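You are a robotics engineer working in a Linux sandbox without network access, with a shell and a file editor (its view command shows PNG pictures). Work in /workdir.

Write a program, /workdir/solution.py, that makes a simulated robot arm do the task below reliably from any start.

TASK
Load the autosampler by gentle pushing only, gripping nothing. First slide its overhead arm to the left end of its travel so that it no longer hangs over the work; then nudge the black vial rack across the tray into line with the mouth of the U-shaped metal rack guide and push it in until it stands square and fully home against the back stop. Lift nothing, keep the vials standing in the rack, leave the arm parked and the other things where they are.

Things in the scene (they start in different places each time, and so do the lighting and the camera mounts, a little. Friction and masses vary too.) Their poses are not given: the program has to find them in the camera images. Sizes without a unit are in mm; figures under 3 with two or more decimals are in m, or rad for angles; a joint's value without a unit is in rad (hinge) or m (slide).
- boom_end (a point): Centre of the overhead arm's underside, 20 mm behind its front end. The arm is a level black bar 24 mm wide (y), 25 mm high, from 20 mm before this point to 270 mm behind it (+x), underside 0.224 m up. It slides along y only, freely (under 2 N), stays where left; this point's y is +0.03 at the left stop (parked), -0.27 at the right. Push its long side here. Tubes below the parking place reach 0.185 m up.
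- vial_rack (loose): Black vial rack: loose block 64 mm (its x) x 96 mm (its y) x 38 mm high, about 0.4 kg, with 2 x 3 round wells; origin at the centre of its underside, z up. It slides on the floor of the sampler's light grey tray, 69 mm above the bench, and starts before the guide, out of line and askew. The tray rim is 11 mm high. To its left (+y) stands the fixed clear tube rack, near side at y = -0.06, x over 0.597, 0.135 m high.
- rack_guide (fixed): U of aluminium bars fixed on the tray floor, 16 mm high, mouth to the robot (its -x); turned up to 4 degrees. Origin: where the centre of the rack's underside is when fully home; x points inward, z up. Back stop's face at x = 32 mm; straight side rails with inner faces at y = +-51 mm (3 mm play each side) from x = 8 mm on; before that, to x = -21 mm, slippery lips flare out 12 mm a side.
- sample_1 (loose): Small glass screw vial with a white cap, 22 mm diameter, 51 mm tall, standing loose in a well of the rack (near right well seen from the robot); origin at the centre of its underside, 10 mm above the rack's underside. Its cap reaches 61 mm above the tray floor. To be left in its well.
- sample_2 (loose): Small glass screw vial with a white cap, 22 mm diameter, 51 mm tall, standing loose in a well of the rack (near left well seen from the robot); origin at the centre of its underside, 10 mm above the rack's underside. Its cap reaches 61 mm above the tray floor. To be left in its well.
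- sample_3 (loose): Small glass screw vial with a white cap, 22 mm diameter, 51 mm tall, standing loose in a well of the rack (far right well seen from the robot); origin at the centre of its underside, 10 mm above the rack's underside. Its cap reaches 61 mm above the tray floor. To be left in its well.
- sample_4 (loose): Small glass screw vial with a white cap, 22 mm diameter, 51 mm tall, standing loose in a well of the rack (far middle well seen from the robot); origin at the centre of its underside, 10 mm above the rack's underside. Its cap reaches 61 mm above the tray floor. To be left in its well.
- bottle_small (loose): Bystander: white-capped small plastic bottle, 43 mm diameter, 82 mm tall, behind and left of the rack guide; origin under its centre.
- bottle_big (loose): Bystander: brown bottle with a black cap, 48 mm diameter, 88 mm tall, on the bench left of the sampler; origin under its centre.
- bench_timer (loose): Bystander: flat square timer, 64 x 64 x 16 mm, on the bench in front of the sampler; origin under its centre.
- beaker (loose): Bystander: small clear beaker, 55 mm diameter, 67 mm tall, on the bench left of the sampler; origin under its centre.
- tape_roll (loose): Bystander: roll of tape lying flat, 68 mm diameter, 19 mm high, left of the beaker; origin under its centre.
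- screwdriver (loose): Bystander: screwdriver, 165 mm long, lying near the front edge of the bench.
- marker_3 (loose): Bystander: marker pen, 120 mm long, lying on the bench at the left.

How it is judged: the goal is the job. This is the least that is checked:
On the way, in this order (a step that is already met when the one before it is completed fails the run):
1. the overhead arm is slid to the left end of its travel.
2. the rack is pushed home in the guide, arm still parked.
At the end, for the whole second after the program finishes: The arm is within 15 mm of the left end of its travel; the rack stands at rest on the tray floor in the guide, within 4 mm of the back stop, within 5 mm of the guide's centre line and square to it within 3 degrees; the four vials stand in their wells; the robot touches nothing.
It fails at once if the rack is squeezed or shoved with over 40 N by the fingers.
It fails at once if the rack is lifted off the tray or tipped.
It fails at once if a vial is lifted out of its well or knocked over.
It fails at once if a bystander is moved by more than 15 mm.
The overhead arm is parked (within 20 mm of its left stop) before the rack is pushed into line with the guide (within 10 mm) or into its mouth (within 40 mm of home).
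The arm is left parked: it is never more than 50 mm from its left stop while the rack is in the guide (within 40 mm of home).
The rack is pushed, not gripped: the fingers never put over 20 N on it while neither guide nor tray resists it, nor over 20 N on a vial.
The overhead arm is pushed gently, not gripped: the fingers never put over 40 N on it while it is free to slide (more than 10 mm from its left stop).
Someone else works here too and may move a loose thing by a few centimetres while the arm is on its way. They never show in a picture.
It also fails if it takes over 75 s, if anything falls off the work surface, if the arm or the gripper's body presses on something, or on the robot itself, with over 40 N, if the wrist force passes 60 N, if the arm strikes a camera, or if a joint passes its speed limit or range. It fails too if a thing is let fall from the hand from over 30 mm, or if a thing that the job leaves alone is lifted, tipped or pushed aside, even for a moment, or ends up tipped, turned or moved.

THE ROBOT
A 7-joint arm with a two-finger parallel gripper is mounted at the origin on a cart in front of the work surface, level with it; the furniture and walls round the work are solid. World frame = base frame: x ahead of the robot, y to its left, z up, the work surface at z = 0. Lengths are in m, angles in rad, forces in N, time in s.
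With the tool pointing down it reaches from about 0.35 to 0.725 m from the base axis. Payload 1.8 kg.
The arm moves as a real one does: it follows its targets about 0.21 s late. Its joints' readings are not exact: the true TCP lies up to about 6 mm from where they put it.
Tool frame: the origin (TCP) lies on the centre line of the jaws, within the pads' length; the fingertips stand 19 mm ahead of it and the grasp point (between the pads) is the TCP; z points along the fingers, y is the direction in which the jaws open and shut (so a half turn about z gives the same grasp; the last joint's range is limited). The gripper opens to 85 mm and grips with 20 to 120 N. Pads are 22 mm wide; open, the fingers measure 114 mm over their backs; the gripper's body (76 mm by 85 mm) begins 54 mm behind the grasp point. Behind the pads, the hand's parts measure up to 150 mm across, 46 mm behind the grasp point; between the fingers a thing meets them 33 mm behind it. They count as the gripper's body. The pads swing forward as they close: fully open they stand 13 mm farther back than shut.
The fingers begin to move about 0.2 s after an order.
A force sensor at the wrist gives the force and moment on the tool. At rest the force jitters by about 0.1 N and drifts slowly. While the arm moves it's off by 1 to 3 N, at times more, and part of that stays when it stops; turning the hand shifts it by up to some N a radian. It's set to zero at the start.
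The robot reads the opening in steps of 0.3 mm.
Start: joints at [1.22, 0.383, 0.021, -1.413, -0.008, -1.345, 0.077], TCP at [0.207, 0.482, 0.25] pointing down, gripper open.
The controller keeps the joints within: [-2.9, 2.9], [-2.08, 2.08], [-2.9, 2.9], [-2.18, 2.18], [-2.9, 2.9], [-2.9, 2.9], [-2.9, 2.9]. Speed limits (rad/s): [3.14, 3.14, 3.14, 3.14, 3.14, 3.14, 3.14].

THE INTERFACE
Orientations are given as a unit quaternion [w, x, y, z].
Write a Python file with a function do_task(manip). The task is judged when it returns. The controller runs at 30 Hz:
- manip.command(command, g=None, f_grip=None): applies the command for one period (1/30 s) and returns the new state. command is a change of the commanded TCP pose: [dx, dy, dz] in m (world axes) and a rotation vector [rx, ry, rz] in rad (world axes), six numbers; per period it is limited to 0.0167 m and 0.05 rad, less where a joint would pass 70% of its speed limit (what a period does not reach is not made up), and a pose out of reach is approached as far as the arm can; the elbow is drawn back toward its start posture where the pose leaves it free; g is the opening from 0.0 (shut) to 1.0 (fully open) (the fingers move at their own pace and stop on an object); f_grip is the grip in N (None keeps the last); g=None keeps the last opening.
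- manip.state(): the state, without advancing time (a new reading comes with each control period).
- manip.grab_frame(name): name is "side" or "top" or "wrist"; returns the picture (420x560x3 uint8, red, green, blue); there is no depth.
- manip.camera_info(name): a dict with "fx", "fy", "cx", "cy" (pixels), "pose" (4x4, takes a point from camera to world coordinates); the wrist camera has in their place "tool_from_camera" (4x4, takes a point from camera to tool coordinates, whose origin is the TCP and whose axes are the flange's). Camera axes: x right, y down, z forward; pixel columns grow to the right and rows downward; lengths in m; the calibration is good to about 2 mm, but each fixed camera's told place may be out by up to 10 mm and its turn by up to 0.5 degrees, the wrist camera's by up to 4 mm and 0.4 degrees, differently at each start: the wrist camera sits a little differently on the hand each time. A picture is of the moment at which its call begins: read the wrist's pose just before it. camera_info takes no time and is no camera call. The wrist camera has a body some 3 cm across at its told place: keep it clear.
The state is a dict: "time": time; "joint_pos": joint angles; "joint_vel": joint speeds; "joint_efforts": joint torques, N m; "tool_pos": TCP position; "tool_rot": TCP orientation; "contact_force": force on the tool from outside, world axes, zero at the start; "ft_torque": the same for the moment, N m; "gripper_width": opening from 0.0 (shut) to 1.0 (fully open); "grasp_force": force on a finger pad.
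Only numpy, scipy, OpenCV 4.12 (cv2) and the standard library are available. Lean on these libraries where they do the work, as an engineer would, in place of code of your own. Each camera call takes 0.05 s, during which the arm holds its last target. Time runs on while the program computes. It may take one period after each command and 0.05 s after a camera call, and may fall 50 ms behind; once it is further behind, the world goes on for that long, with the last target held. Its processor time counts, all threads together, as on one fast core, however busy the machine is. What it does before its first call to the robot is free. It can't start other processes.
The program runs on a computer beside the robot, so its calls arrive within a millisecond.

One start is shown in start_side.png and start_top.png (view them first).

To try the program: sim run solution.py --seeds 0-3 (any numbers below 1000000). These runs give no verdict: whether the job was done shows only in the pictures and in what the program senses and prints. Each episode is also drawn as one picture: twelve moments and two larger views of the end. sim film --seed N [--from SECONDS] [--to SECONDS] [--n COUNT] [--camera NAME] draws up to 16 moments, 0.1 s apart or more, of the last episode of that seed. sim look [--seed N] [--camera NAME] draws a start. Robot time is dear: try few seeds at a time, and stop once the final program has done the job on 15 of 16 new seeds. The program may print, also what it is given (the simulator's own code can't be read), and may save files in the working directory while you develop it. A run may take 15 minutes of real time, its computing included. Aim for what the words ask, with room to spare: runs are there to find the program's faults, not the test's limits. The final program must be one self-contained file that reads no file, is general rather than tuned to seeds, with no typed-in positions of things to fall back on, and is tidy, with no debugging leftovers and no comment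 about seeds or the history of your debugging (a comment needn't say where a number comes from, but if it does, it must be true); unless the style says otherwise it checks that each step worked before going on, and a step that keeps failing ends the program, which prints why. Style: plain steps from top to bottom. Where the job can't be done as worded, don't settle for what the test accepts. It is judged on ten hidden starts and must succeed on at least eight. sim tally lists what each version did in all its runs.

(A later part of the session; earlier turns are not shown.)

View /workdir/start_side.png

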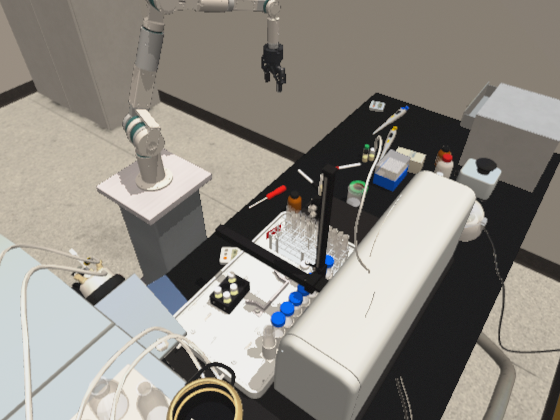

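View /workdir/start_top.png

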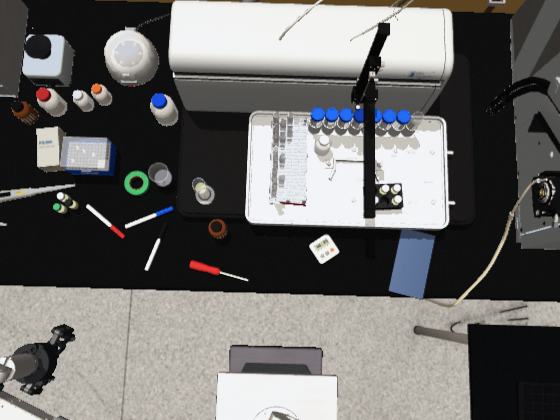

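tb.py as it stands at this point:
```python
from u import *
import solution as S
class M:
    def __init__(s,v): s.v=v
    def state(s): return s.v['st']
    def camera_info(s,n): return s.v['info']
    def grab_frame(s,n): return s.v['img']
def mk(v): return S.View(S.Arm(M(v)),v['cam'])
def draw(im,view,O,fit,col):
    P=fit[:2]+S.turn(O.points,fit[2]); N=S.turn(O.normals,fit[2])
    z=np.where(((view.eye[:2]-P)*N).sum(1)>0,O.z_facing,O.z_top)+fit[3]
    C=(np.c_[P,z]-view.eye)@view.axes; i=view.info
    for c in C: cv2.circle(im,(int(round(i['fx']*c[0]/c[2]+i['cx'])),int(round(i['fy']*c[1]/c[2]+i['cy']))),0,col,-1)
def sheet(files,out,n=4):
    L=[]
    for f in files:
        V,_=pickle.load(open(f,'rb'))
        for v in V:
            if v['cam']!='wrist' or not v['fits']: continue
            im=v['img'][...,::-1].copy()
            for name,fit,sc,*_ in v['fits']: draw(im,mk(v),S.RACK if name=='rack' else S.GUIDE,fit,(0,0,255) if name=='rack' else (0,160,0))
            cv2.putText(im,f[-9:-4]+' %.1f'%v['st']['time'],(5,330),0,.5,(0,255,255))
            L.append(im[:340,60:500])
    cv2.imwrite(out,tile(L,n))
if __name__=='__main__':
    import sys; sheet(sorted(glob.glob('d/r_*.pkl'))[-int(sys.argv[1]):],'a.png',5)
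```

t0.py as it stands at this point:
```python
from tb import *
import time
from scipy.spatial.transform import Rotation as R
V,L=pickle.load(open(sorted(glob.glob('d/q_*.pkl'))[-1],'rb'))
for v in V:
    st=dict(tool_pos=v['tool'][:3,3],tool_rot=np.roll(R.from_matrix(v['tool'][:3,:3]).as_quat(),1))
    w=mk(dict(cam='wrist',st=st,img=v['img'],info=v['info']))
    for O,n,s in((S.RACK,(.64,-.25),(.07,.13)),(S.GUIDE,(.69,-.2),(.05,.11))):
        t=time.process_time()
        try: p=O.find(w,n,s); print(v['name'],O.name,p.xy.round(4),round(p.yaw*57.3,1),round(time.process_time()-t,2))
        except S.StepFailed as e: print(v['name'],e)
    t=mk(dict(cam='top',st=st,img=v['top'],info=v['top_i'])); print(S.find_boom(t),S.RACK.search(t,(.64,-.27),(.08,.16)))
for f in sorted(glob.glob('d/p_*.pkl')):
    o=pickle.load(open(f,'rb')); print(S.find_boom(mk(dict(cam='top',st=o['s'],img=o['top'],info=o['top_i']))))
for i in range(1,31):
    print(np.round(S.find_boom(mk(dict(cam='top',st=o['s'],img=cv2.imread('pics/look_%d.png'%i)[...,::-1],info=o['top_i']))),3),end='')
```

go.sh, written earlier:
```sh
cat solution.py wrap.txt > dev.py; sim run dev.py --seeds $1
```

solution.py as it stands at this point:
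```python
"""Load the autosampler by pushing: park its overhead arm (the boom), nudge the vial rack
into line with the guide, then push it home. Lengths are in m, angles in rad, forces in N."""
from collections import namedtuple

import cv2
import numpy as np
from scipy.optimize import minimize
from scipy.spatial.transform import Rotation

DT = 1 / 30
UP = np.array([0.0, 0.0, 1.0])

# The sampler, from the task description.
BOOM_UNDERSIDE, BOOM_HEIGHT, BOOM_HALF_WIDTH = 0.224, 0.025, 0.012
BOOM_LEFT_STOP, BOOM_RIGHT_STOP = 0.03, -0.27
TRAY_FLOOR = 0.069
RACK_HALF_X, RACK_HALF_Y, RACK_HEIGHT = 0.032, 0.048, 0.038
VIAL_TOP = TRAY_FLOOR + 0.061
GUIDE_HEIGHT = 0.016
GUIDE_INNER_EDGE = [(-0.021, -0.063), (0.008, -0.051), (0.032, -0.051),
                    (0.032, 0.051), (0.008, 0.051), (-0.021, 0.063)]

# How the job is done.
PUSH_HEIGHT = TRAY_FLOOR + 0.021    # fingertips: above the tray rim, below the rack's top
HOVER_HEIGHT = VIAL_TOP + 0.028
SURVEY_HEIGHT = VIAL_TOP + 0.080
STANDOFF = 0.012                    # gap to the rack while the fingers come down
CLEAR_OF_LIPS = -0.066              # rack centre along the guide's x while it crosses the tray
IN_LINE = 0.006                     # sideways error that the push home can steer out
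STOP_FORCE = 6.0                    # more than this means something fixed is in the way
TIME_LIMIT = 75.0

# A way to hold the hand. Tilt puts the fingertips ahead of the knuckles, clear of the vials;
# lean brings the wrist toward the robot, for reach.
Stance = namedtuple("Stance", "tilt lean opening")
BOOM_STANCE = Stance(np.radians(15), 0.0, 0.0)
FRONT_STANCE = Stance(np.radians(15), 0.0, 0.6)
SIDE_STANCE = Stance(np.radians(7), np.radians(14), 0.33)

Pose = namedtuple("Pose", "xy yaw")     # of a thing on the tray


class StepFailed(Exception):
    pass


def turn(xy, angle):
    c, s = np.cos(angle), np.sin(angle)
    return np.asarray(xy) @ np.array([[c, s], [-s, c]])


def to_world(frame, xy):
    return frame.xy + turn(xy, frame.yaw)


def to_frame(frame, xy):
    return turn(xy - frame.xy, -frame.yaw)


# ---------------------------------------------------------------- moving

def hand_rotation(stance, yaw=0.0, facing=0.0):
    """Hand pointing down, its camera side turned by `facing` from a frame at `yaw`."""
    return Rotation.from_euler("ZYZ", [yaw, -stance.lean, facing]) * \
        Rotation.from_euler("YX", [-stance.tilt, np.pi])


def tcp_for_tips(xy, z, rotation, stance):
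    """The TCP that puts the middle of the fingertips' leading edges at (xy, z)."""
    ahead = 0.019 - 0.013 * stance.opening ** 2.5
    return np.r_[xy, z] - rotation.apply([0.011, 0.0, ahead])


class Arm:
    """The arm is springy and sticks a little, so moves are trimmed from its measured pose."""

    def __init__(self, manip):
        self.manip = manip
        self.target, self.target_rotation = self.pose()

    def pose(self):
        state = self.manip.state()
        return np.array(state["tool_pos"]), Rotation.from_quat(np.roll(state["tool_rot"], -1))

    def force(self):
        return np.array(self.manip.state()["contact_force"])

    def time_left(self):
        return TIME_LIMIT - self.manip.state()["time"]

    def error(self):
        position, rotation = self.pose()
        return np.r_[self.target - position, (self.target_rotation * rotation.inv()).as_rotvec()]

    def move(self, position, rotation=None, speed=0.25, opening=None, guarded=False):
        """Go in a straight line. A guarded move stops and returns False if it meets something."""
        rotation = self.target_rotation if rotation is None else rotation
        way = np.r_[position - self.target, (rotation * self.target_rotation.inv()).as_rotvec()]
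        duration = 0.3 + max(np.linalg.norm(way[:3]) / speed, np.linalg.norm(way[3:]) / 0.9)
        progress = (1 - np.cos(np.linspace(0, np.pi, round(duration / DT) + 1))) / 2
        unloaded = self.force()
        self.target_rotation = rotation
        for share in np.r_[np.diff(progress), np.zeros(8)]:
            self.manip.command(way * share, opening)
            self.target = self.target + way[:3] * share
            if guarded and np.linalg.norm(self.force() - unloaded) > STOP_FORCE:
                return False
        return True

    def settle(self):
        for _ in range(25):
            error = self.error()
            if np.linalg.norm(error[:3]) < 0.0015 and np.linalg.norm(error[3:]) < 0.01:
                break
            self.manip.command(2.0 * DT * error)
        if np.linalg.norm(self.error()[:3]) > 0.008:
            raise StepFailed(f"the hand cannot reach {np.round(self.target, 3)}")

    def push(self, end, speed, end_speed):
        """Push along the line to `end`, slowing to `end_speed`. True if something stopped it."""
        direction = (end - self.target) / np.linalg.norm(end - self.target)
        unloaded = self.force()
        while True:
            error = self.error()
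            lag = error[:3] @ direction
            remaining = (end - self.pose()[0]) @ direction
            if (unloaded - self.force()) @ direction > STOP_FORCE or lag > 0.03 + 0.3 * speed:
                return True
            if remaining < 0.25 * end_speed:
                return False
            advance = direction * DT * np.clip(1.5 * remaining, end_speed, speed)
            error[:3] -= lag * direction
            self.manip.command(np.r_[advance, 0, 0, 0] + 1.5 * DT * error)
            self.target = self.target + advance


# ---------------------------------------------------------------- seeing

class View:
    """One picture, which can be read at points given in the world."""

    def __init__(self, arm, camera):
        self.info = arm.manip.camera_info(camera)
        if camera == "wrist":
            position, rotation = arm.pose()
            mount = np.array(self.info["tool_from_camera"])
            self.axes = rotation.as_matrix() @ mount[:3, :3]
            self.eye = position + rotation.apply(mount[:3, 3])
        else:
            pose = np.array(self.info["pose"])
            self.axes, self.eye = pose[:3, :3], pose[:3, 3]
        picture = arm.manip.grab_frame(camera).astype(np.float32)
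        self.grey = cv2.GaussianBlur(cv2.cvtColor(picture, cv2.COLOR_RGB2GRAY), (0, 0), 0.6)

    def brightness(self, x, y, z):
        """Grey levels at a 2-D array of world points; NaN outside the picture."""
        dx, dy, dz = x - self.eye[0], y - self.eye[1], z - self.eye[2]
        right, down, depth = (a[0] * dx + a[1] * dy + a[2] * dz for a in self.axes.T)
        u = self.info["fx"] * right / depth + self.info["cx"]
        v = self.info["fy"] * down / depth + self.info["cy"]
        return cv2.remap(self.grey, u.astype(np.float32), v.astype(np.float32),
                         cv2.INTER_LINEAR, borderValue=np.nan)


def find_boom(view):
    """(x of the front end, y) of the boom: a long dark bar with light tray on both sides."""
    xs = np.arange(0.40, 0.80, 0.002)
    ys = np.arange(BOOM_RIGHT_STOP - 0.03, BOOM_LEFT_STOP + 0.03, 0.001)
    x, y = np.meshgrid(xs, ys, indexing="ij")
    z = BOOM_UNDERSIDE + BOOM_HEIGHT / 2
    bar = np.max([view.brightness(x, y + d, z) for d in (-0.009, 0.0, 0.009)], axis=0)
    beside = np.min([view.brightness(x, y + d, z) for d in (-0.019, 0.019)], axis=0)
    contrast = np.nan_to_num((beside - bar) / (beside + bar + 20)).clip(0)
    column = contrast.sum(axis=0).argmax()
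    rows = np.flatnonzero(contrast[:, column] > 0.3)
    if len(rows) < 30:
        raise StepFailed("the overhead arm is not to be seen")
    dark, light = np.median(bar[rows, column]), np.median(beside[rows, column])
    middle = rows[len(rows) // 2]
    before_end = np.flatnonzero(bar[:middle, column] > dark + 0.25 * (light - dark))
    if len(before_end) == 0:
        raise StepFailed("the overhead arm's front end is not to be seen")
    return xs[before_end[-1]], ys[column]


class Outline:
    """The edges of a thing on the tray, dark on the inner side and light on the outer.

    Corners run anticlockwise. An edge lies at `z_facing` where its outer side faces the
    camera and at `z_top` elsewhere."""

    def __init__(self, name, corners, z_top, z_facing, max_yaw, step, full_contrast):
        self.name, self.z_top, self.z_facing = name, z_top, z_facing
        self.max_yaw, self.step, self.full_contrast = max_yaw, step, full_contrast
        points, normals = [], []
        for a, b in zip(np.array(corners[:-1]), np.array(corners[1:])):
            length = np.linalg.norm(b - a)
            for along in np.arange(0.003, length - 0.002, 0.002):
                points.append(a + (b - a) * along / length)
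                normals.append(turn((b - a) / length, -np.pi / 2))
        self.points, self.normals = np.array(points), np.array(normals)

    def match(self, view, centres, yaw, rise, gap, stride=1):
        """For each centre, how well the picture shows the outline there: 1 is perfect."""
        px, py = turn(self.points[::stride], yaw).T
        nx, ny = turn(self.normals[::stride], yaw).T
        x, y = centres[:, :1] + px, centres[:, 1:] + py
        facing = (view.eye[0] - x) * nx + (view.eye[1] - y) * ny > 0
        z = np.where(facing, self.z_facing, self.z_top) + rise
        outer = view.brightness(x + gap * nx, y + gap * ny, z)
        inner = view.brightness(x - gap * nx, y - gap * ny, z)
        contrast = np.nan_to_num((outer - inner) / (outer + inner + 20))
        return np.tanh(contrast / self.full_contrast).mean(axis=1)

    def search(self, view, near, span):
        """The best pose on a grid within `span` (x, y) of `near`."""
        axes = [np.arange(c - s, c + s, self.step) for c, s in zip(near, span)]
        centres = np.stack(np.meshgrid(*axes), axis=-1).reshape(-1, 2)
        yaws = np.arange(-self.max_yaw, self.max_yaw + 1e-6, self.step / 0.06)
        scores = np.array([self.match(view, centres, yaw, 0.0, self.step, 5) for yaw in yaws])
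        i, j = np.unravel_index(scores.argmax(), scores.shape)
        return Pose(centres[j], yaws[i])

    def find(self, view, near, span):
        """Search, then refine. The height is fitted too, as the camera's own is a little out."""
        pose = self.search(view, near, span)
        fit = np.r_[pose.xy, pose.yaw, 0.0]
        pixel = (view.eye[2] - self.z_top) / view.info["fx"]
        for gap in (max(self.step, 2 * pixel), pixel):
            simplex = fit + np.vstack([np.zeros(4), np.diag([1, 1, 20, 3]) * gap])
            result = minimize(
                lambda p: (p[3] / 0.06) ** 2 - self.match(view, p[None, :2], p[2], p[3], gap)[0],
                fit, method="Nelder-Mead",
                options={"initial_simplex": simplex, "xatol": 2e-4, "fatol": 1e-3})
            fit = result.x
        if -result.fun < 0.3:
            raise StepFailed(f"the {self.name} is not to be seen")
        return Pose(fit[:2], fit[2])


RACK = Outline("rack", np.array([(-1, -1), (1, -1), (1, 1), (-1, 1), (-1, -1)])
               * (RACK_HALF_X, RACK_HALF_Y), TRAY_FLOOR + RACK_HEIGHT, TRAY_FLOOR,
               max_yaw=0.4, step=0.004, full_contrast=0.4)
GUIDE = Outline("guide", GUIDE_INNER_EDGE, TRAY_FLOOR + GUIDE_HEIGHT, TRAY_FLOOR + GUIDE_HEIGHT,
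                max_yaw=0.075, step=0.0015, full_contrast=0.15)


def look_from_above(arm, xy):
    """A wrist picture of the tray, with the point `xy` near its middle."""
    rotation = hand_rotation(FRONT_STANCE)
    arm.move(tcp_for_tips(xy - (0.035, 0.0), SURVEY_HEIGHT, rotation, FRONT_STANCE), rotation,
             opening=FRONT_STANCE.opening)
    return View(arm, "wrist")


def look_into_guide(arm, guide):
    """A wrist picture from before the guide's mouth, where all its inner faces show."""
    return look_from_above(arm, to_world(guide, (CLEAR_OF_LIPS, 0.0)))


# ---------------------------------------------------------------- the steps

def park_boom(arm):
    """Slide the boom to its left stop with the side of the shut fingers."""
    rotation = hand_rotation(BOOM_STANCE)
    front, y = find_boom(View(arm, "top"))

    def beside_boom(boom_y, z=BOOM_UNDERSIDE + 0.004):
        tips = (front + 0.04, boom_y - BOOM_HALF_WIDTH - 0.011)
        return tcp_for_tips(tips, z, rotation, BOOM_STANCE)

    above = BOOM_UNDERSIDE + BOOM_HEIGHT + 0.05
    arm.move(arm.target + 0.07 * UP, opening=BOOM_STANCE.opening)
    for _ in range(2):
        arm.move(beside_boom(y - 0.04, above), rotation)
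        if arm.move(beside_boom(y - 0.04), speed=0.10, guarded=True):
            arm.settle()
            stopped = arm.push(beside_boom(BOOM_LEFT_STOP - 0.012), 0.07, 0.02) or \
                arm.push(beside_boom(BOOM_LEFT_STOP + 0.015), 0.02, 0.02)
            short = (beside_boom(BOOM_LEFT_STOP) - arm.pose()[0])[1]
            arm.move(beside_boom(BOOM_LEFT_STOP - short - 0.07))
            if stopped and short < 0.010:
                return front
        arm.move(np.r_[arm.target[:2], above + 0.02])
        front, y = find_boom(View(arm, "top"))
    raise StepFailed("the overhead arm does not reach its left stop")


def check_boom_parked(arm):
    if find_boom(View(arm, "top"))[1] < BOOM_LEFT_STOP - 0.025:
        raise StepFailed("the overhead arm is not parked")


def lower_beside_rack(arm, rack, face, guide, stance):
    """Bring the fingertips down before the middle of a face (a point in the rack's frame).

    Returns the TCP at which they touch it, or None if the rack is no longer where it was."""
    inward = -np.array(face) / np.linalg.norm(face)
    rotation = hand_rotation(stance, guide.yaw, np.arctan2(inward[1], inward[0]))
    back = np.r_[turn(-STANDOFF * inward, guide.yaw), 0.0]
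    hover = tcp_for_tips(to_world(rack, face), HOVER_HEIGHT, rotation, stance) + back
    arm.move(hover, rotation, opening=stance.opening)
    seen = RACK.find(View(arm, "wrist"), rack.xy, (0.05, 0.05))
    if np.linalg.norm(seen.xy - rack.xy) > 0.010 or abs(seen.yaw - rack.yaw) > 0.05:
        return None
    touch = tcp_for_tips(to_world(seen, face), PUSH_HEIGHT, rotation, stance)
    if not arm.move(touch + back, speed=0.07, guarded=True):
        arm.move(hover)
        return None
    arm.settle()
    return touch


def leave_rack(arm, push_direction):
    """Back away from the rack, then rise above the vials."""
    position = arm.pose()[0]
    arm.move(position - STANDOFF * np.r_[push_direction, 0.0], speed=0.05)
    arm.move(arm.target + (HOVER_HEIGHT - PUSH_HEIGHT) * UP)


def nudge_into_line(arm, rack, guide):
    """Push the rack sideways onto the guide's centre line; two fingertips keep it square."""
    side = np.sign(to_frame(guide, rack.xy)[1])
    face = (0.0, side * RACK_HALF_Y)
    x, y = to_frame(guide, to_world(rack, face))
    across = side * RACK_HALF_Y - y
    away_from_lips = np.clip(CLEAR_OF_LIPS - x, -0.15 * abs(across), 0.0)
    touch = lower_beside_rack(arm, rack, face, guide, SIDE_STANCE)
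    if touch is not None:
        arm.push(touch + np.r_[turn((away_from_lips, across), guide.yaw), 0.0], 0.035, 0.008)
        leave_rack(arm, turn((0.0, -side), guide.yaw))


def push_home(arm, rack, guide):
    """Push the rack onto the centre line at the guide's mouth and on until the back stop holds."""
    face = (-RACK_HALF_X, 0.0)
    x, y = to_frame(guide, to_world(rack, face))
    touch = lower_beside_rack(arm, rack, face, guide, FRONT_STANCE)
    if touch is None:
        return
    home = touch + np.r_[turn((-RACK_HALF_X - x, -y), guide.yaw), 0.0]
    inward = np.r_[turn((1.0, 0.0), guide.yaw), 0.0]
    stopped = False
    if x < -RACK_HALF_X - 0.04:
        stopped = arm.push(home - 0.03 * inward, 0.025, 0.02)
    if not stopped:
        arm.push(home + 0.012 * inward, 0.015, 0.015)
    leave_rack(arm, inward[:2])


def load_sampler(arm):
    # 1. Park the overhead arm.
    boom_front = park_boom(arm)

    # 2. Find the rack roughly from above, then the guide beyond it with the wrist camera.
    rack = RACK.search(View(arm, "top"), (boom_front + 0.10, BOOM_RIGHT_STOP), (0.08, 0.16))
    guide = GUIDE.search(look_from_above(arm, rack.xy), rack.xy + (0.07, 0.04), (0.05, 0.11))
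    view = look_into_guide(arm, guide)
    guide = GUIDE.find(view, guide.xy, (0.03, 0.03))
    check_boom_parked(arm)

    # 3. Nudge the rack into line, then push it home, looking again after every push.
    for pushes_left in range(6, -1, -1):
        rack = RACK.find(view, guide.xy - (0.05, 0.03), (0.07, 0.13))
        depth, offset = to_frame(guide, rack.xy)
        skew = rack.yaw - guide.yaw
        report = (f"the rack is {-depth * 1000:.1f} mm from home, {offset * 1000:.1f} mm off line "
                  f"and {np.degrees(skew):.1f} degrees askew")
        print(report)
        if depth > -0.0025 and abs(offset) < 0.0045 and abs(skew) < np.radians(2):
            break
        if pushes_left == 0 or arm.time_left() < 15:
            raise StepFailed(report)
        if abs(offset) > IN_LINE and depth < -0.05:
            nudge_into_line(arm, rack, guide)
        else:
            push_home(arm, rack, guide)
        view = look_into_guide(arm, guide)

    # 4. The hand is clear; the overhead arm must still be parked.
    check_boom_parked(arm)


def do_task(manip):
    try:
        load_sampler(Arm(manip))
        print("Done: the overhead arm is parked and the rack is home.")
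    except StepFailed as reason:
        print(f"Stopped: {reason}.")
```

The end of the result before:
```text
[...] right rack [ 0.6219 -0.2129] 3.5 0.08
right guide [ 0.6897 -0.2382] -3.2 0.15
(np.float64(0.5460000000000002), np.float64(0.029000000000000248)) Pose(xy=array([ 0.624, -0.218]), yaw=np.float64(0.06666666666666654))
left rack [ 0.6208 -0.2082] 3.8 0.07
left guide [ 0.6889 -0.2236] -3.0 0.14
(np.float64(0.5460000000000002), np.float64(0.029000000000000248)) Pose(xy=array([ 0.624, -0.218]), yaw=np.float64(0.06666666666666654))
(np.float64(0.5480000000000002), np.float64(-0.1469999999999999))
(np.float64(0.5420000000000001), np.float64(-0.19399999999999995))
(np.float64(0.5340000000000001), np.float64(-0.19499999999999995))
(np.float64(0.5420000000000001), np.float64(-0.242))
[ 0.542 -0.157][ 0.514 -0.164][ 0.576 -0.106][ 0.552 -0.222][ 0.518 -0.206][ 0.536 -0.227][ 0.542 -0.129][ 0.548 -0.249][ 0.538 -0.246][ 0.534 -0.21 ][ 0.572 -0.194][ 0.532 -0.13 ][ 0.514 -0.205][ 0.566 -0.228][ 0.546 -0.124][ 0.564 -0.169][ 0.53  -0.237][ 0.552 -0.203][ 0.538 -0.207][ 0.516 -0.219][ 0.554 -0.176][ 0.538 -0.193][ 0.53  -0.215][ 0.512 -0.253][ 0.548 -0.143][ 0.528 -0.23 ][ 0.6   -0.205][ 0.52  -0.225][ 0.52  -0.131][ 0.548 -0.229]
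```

```bash
cd /workdir; sh go.sh 0,10,11 || sh go.sh 10-11; python3 tb.py 3
```

View /workdir/a.png

```text
seed 0: ran (36.31 s, 0.41 s of it while the program computed)
  peaks (forces smoothed over 0.04 s; joint_speed as a share of its limit): {'wrist_N': 14.71, 'joint_speed': 0.44}
  printed:
      t=10.9 push False at [566.5  -9.6 243.6] end [566.5  -5.  243.5] F [-2.2 -2.1 -1.2] [0.5 1.3 1. ] q4 -1.55
      t=12.3 push True at [566.3   7.5 244.4] end [566.5  22.  243.5] F [-1.1 -6.1 -4. ] [1.2 0.6 0.6] q4 -1.55
      t=15.4 guide [ 685.4 -226.4   -3.2   -2.5] score 0.93
      t=15.5 rack [ 617.6 -210.7    3.7   -6.8] score 0.75
    the rack is 68.7 mm from home, 11.9 mm off line and 6.9 degrees askew
      t=17.9 rack [ 621.  -208.7    3.8   -5.6] score 0.71
      t=20.7 push False at [ 614.8 -157.2  107.7] end [ 613.9 -158.9  106.2] F [-0.6 -0.5 -1.3] [0.9 1.8 0.7] q4 -1.52
      t=24.9 rack [ 6.162e+02 -2.201e+02 -1.000e-01 -6.500e+00] score 0.76
    the rack is 69.4 mm from home, 2.4 mm off line and 3.1 degrees askew
      t=25.7 rack [ 6.163e+02 -2.202e+02 -3.000e-01 -6.400e+00] score 0.81
      t=29.4 push False at [ 604.5 -221.1  102.2] end [ 609. -222.  102.] F [-3.1 -1.  -0.5] [0.4 1.2 3. ] q4 -1.50
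      t=32.2 push True at [ 644.5 -223.5  102. ] end [ 650.9 -224.4  102. ] F [-6.4 -0.2 -3.9] [1.6 2.6 1.6] q4 -1.35
      t=35.0 rack [ 687.5 -225.5   -2.9   -6.8] score 0.71
    the rack is -2.0 mm from home, 1.0 mm off line and 0.3 degrees askew
    Done: the overhead arm is parked and the rack is home.
    d/r_1799221385986.pkl
seed 10: ran (37.7 s, 0.4 s of it while the program computed)
  peaks (forces smoothed over 0.04 s; joint_speed as a share of its limit): {'wrist_N': 14.28, 'joint_speed': 0.4}
  printed:
      t=10.6 push False at [564.4  -9.7 243.6] end [564.5  -5.  243.5] F [-1.9 -2.1 -1.5] [0.7 1.1 1.3] q4 -1.55
      t=12.0 push True at [564.4   7.4 244.4] end [564.5  22.  243.5] F [-0.8 -6.2 -2.8] [0.9 0.7 1.4] q4 -1.56
      t=15.6 guide [ 688.2 -227.4   -2.3   -5.7] score 0.93
      t=15.7 rack [ 616.9 -297.3    5.4   -9.3] score 0.65
    the rack is 68.5 mm from home, -72.7 mm off line and 7.6 degrees askew
      t=18.1 rack [ 617.5 -302.6    5.4   -8.8] score 0.81
      t=22.6 push False at [ 616.4 -292.7  106. ] end [ 616.5 -291.   106.2] F [-1.  -2.  -1.6] [0.8 0.4 2.1] q4 -1.27
      t=26.6 rack [ 622.2 -227.3   -2.2  -10.4] score 0.76
    the rack is 66.0 mm from home, -2.5 mm off line and 0.1 degrees askew
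      t=27.4 rack [ 622.3 -227.3   -2.1   -9.2] score 0.79
      t=30.9 push False at [ 607.1 -223.   102.2] end [ 611.8 -224.4  102. ] F [-2.1 -0.9 -0.5] [0.5 0.6 1.7] q4 -1.47
      t=33.6 push True at [ 646.4 -225.7  102. ] end [ 653.8 -226.1  102. ] F [-6.2 -0.6 -2.3] [1.1 2.1 3.4] q4 -1.34
      t=36.4 rack [ 690.5 -227.5   -2.   -10.8] score 0.72
    the rack is -2.3 mm from home, -0.1 mm off line and 0.3 degrees askew
    Done: the overhead arm is parked and the rack is home.
    d/r_1799221390922.pkl
seed 11: ran (25.97 s, 0.33 s of it while the program computed)
  peaks (forces smoothed over 0.04 s; joint_speed as a share of its limit): {'wrist_N': 14.61, 'joint_speed': 0.26}
  printed:
      t=10.2 push False at [552.4  -9.3 243.6] end [552.5  -5.  243.5] F [-1.5 -2.1 -1.2] [0.9 0.2 1.1] q4 -1.59
      t=11.6 push True at [552.4   7.4 244.2] end [552.5  22.  243.5] F [-0.8 -6.2 -3.8] [1.2 0.6 0.3] q4 -1.59
      t=14.5 guide [ 682.  -212.    -3.1   -5.2] score 0.94
      t=14.7 rack [ 613.2 -210.3   -5.4  -10.4] score 0.78
    the rack is 68.8 mm from home, -2.1 mm off line and -2.3 degrees askew
      t=15.5 rack [ 613.1 -209.9   -5.5   -9.3] score 0.79
      t=19.1 push False at [ 601.  -206.9  102.2] end [ 605.5 -207.4  102. ] F [-1.9 -1.  -1. ] [0.8 1.  1.6] q4 -1.52
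      t=21.9 push True at [ 641.2 -209.4  101.9] end [ 647.4 -209.7  102. ] F [-6.4 -1.4 -0.5] [0.5 1.3 5.2] q4 -1.38
      t=24.6 rack [ 684.  -212.5   -3.   -10. ] score 0.66
    the rack is -2.0 mm from home, -0.4 mm off line and 0.1 degrees askew
    Done: the overhead arm is parked and the rack is home.
    d/r_1799221369727.pkl
seed 0 drawn, picture: /workdir/pics/film_8_0.png
seed 10 drawn, picture: /workdir/pics/film_8_10.png
seed 11 drawn, picture: /workdir/pics/film_8_11.png
3 run
```

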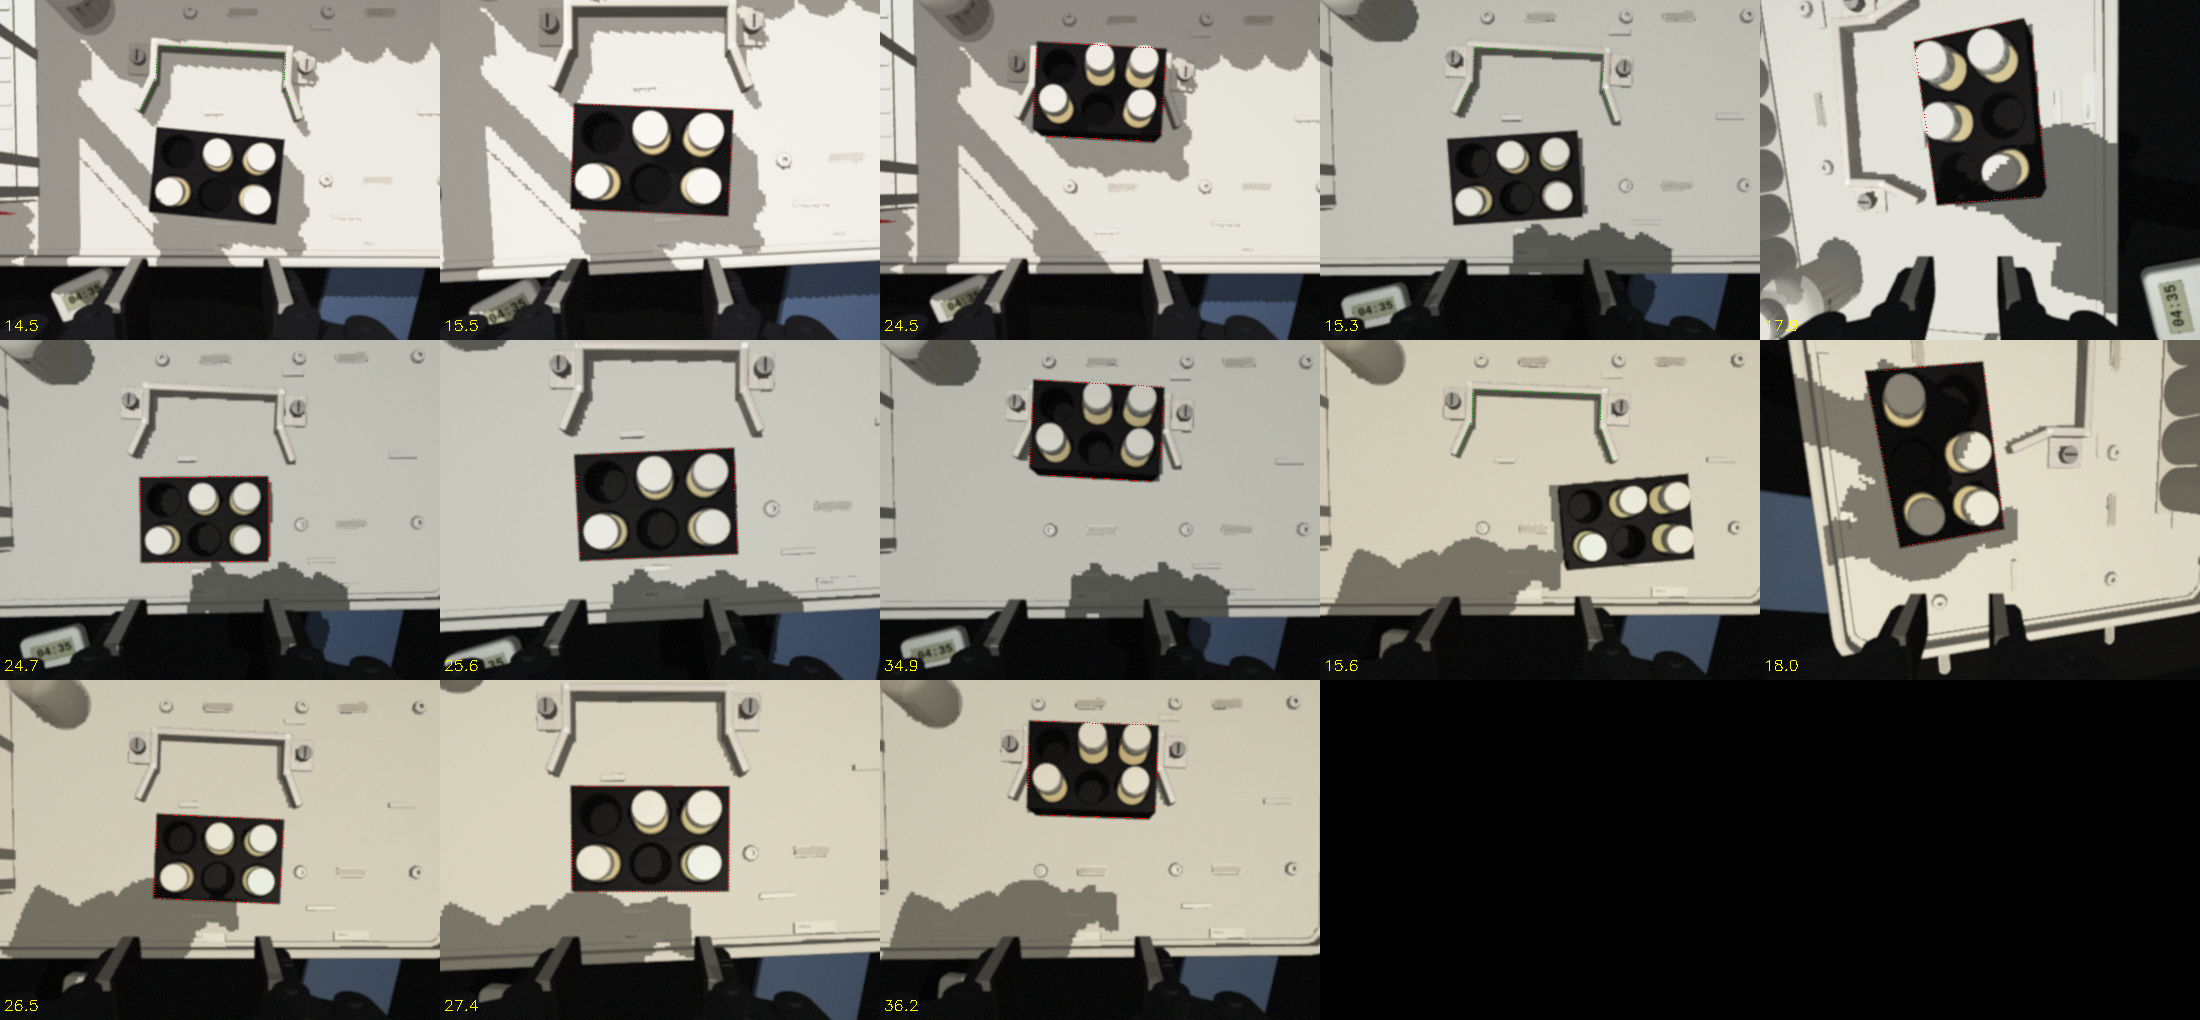

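```bash
cd /workdir; cat > pl.py <<'E'
from tb import *
import sys
rows=[]
for f in sorted(glob.glob('d/r_*.pkl'))[-int(sys.argv[1]):]:
    V,L=pickle.load(open(f,'rb'))
    t=np.array([s['time'] for c,s in L]);F=np.array([s['contact_force'] for c,s in L]);P=np.array([s['tool_pos'] for c,s in L])
    im=np.full((300,1800,3),255,'u1'); k=1800/t[-1]
    for g in range(-15,11,5): cv2.line(im,(0,120-g*10),(1800,120-g*10),(220,220,220))
    for s in range(0,int(t[-1]),2): cv2.putText(im,str(s),(int(s*k),295),0,.4,(0,0,0))
    for i,c in enumerate([(0,0,255),(0,160,0),(255,0,0)]): cv2.polylines(im,[np.c_[t*k,120-F[:,i]*10].astype('i')],False,c)
    cv2.polylines(im,[np.c_[t*k,250-(P[:,2]-.102)*10000].astype('i')],False,(0,0,0))
    rows.append(im)
    print(f,[ (round(v['st']['time'],1),S.RACK.search(mk(v),(.64,-.27),(.08,.16)).xy.round(3)) for v in V if v['cam']=='top'])
cv2.imwrite('b.png',np.vstack(rows))
E
python3 pl.py 3; sim film --seed 0 --from 29 --to 35 --n 12 --camera wrist
```

View /workdir/b.png

View /workdir/pics/film_8_10.png

```text
d/r_1799221369727.pkl [(0.0, array([ 0.604, -0.214])), (12.4, array([ 0.604, -0.214])), (14.5, array([ 0.604, -0.214])), (24.6, array([ 0.676, -0.218]))]
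d/r_1799221385986.pkl [(0.0, array([ 0.624, -0.218])), (13.2, array([ 0.624, -0.218])), (15.4, array([ 0.628, -0.218])), (35.0, array([ 0.696, -0.234]))]
d/r_1799221390922.pkl [(0.0, array([ 0.616, -0.298])), (12.9, array([ 0.616, -0.298])), (15.6, array([ 0.608, -0.246])), (36.4, array([ 0.692, -0.234]))]
picture: /workdir/pics/part_0_0.png
```

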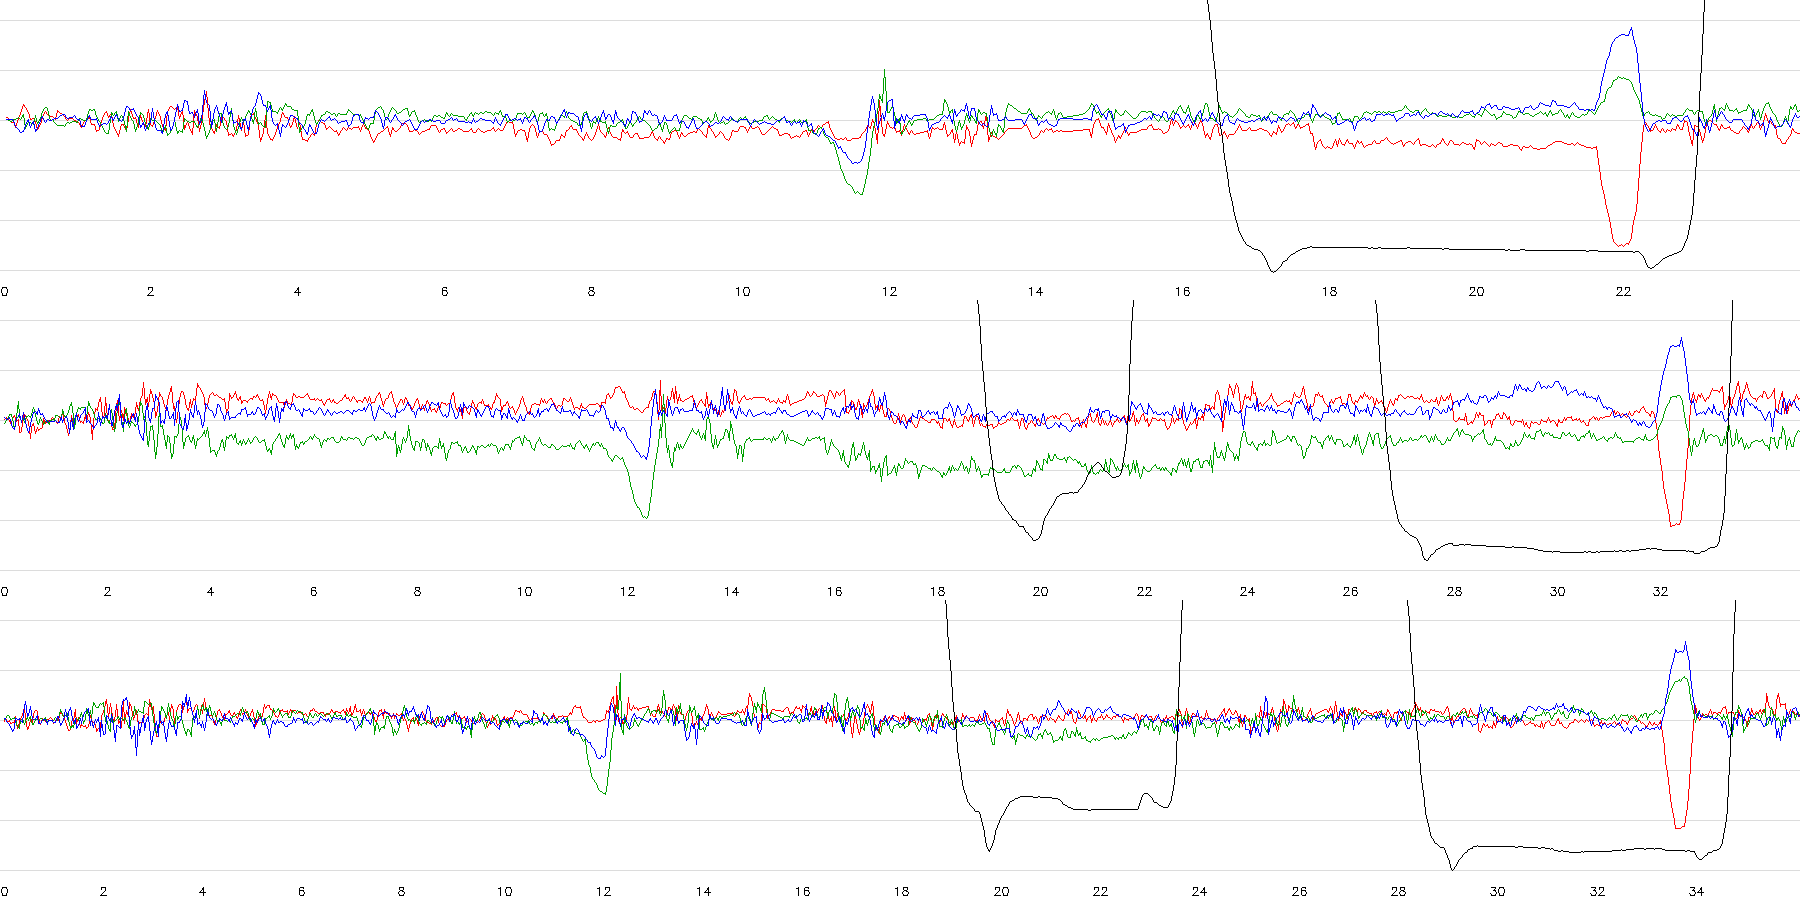

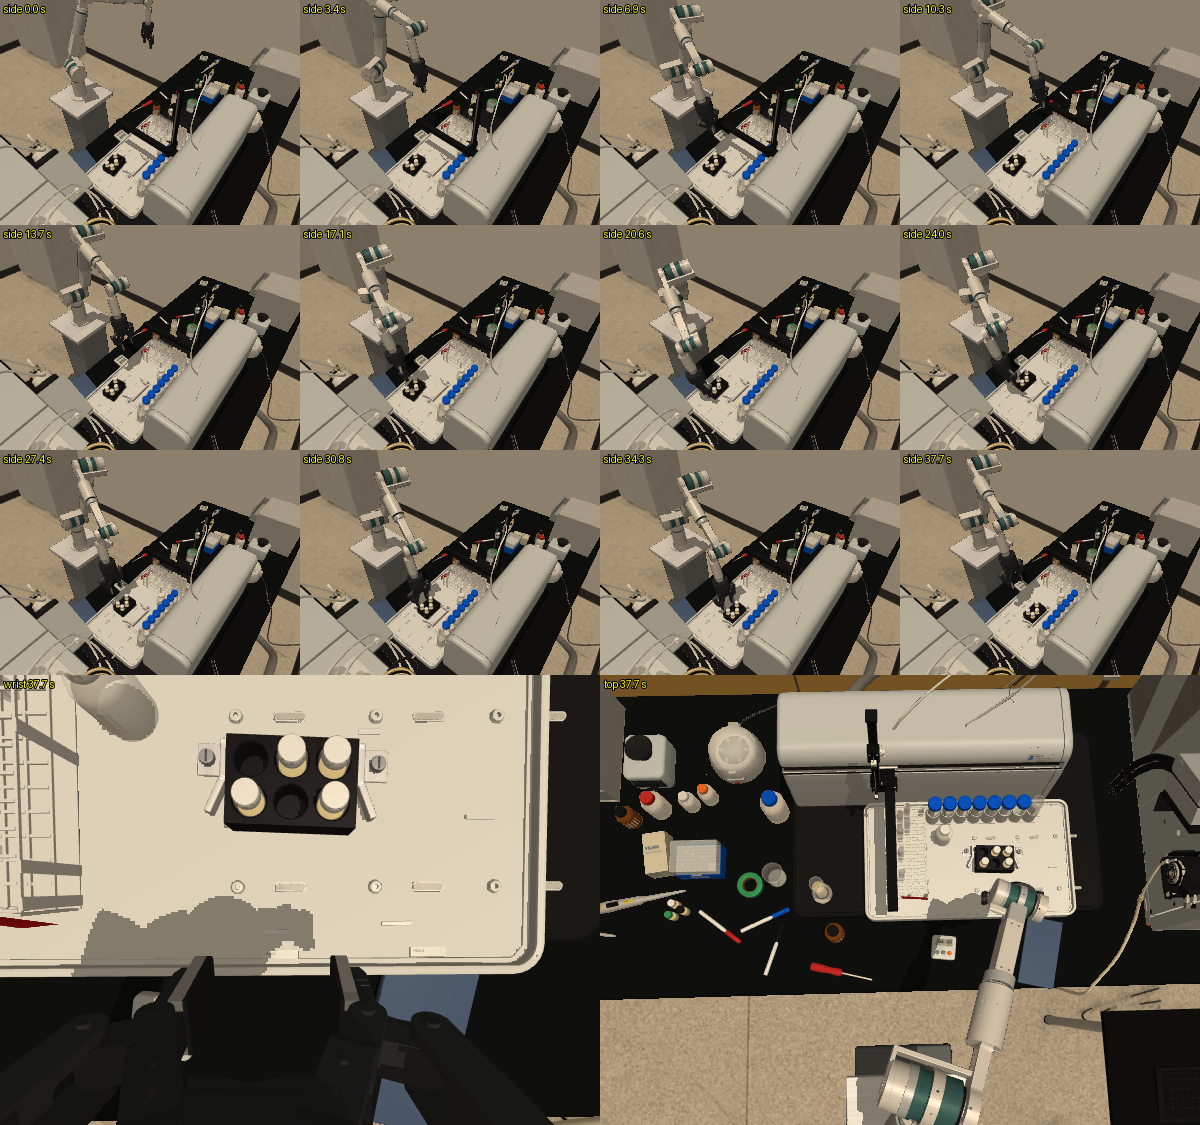

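```bash
cd /workdir; python3 - <<'E'
s=open('solution.py').read()
def rep(a,b):
    global s
    assert s.count(a)==1,a
    s=s.replace(a,b)
rep('''        self.grey = cv2.GaussianBlur(cv2.cvtColor(picture, cv2.COLOR_RGB2GRAY), (0, 0), 0.6)
''','''        grey = cv2.GaussianBlur(cv2.cvtColor(picture, cv2.COLOR_RGB2GRAY), (0, 0), 0.6)
        self.grey = grey / (cv2.dilate(grey, np.ones((21, 21), np.uint8)) + 40)
''')
rep('''"""Grey levels at a 2-D array of world points; NaN outside the picture."""''','''"""Grey levels, relative to the brightest nearby, at a 2-D array of world points."""''')
rep("np.nan_to_num((beside - bar) / (beside + bar + 20)).clip(0)","np.nan_to_num(beside - bar).clip(0)")
rep('''        contrast = np.nan_to_num((outer - inner) / (outer + inner + 20))
        return np.tanh(contrast / self.full_contrast)''','''        return np.tanh(np.nan_to_num(outer - inner) / self.full_contrast)''')
rep("full_contrast=0.15","full_contrast=0.2")
rep("np.zeros(8)","np.zeros(11)")
rep('''    def push(self, end, speed, end_speed):
        """Push along the line to `end`, slowing to `end_speed`. True if something stopped it."""''','''    def push(self, end, speed, end_speed, beyond=0.0):
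        """Push along the line to `end`, slowing to `end_speed`, and feel on for `beyond`.

        Returns True if something fixed stopped the hand."""''')
rep("if remaining < 0.25 * end_speed:","if remaining + beyond < 0.25 * end_speed:")
rep("np.clip(1.5 * remaining, end_speed, speed)","np.clip(1.2 * remaining, end_speed, speed)")
rep('''            stopped = arm.push(beside_boom(BOOM_LEFT_STOP - 0.012), 0.07, 0.02) or \\
                arm.push(beside_boom(BOOM_LEFT_STOP + 0.015), 0.02, 0.02)
''','''            stopped = arm.push(beside_boom(BOOM_LEFT_STOP), 0.07, 0.015, beyond=0.015)
''')
rep('''    stopped = False
    if x < -RACK_HALF_X - 0.04:
        stopped = arm.push(home - 0.03 * inward, 0.025, 0.02)
    if not stopped:
        arm.push(home + 0.012 * inward, 0.015, 0.015)
''','''    before_mouth = x < -RACK_HALF_X - 0.04
    blocked = before_mouth and arm.push(home - 0.03 * inward, 0.025, 0.02)
    if not blocked:
        arm.push(home, 0.02, 0.007, beyond=0.012)
''')
open('solution.py','w').write(s)
w=open('wrap.txt').read().replace("def p(self,end,*a):","def p(self,end,*a,**k):").replace("p0(self,end,*a)","p0(self,end,*a,**k)")
open('wrap.txt','w').write(w)
E
cat > t1.py <<'E'
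from tb import *
import sys
_m=S.minimize; last={}
def mm(*a,**k):
    last['r']=_m(*a,**k); return last['r']
S.minimize=mm
for f in sorted(glob.glob('d/r_*.pkl'))[-int(sys.argv[1]):]:
    V,L=pickle.load(open(f,'rb')); print(f); g=None
    for v in V:
        if v['cam']=='top': print('   boom',np.round(S.find_boom(mk(v)),3),end='');continue
        for name,fit,sc,near,span in v['fits']:
            p=(S.RACK if name=='rack' else S.GUIDE).find(mk(v),near,span); r=last['r']
            if name=='guide': g=p
            print('\n  ',name,np.round(r.x*[1000,1000,57.3,1000],1).tolist(),'%.2f'%-r.fun,np.round(S.to_frame(g,p.xy)*1000,1),end='')
    print()
E
python3 t1.py 3; python3 t0.py | tail -5
```

```text
d/r_1799221369727.pkl
   boom [ 0.528 -0.153]   boom [0.548 0.029]
   guide [682.3, -211.9, -3.0, -4.6] 0.91 [0. 0.]   boom [0.528 0.029]
   rack [612.9, -210.1, -5.4, -7.1] 0.74 [-69.4  -1.9]
   rack [682.8, -212.8, -3.2, -6.8] 0.55 [ 0.5 -0.8]   boom [0.528 0.029]
d/r_1799221385986.pkl
   boom [ 0.542 -0.194]   boom [0.546 0.029]
   guide [685.6, -226.4, -3.1, -1.8] 0.90 [0. 0.]   boom [0.546 0.029]
   rack [620.4, -208.3, 3.7, -3.8] 0.63 [-66.1  14.5]
   rack [616.2, -220.3, -0.5, -3.3] 0.70 [-69.7   2.4]
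   rack [616.1, -220.3, -0.3, -4.0] 0.77 [-69.7   2.4]
   rack [686.3, -225.7, -2.9, -3.1] 0.63 [0.7 0.7]   boom [0.546 0.029]
d/r_1799221390922.pkl
   boom [ 0.54  -0.175]   boom [0.568 0.032]
   guide [688.2, -227.5, -2.2, -4.4] 0.91 [0. 0.]   boom [0.54  0.032]
   rack [617.3, -302.8, 5.4, -6.8] 0.72 [-67.9 -78. ]
   rack [622.0, -227.4, -2.0, -6.7] 0.72 [-66.1  -2.5]
   rack [622.3, -227.4, -2.2, -7.1] 0.76 [-65.8  -2.6]
   rack [689.3, -227.7, -2.1, -7.4] 0.66 [ 1.2 -0.2]   boom [0.54  0.032]
(np.float64(0.5480000000000002), np.float64(-0.1469999999999999))
(np.float64(0.5420000000000001), np.float64(-0.19399999999999995))
(np.float64(0.5320000000000001), np.float64(-0.19499999999999995))
(np.float64(0.5420000000000001), np.float64(-0.243))
[ 0.542 -0.157][ 0.514 -0.164][ 0.558 -0.105][ 0.552 -0.223][ 0.518 -0.206][ 0.536 -0.227][ 0.542 -0.129][ 0.548 -0.249][ 0.538 -0.246][ 0.534 -0.21 ][ 0.538 -0.194][ 0.532 -0.13 ][ 0.514 -0.205][ 0.536 -0.227][ 0.544 -0.124][ 0.538 -0.168][ 0.53  -0.238][ 0.542 -0.202][ 0.538 -0.207][ 0.516 -0.219][ 0.544 -0.175][ 0.538 -0.193][ 0.528 -0.215][ 0.51  -0.253][ 0.548 -0.143][ 0.528 -0.23 ][ 0.55  -0.204][ 0.518 -0.225][ 0.52  -0.131][ 0.548 -0.229]
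```

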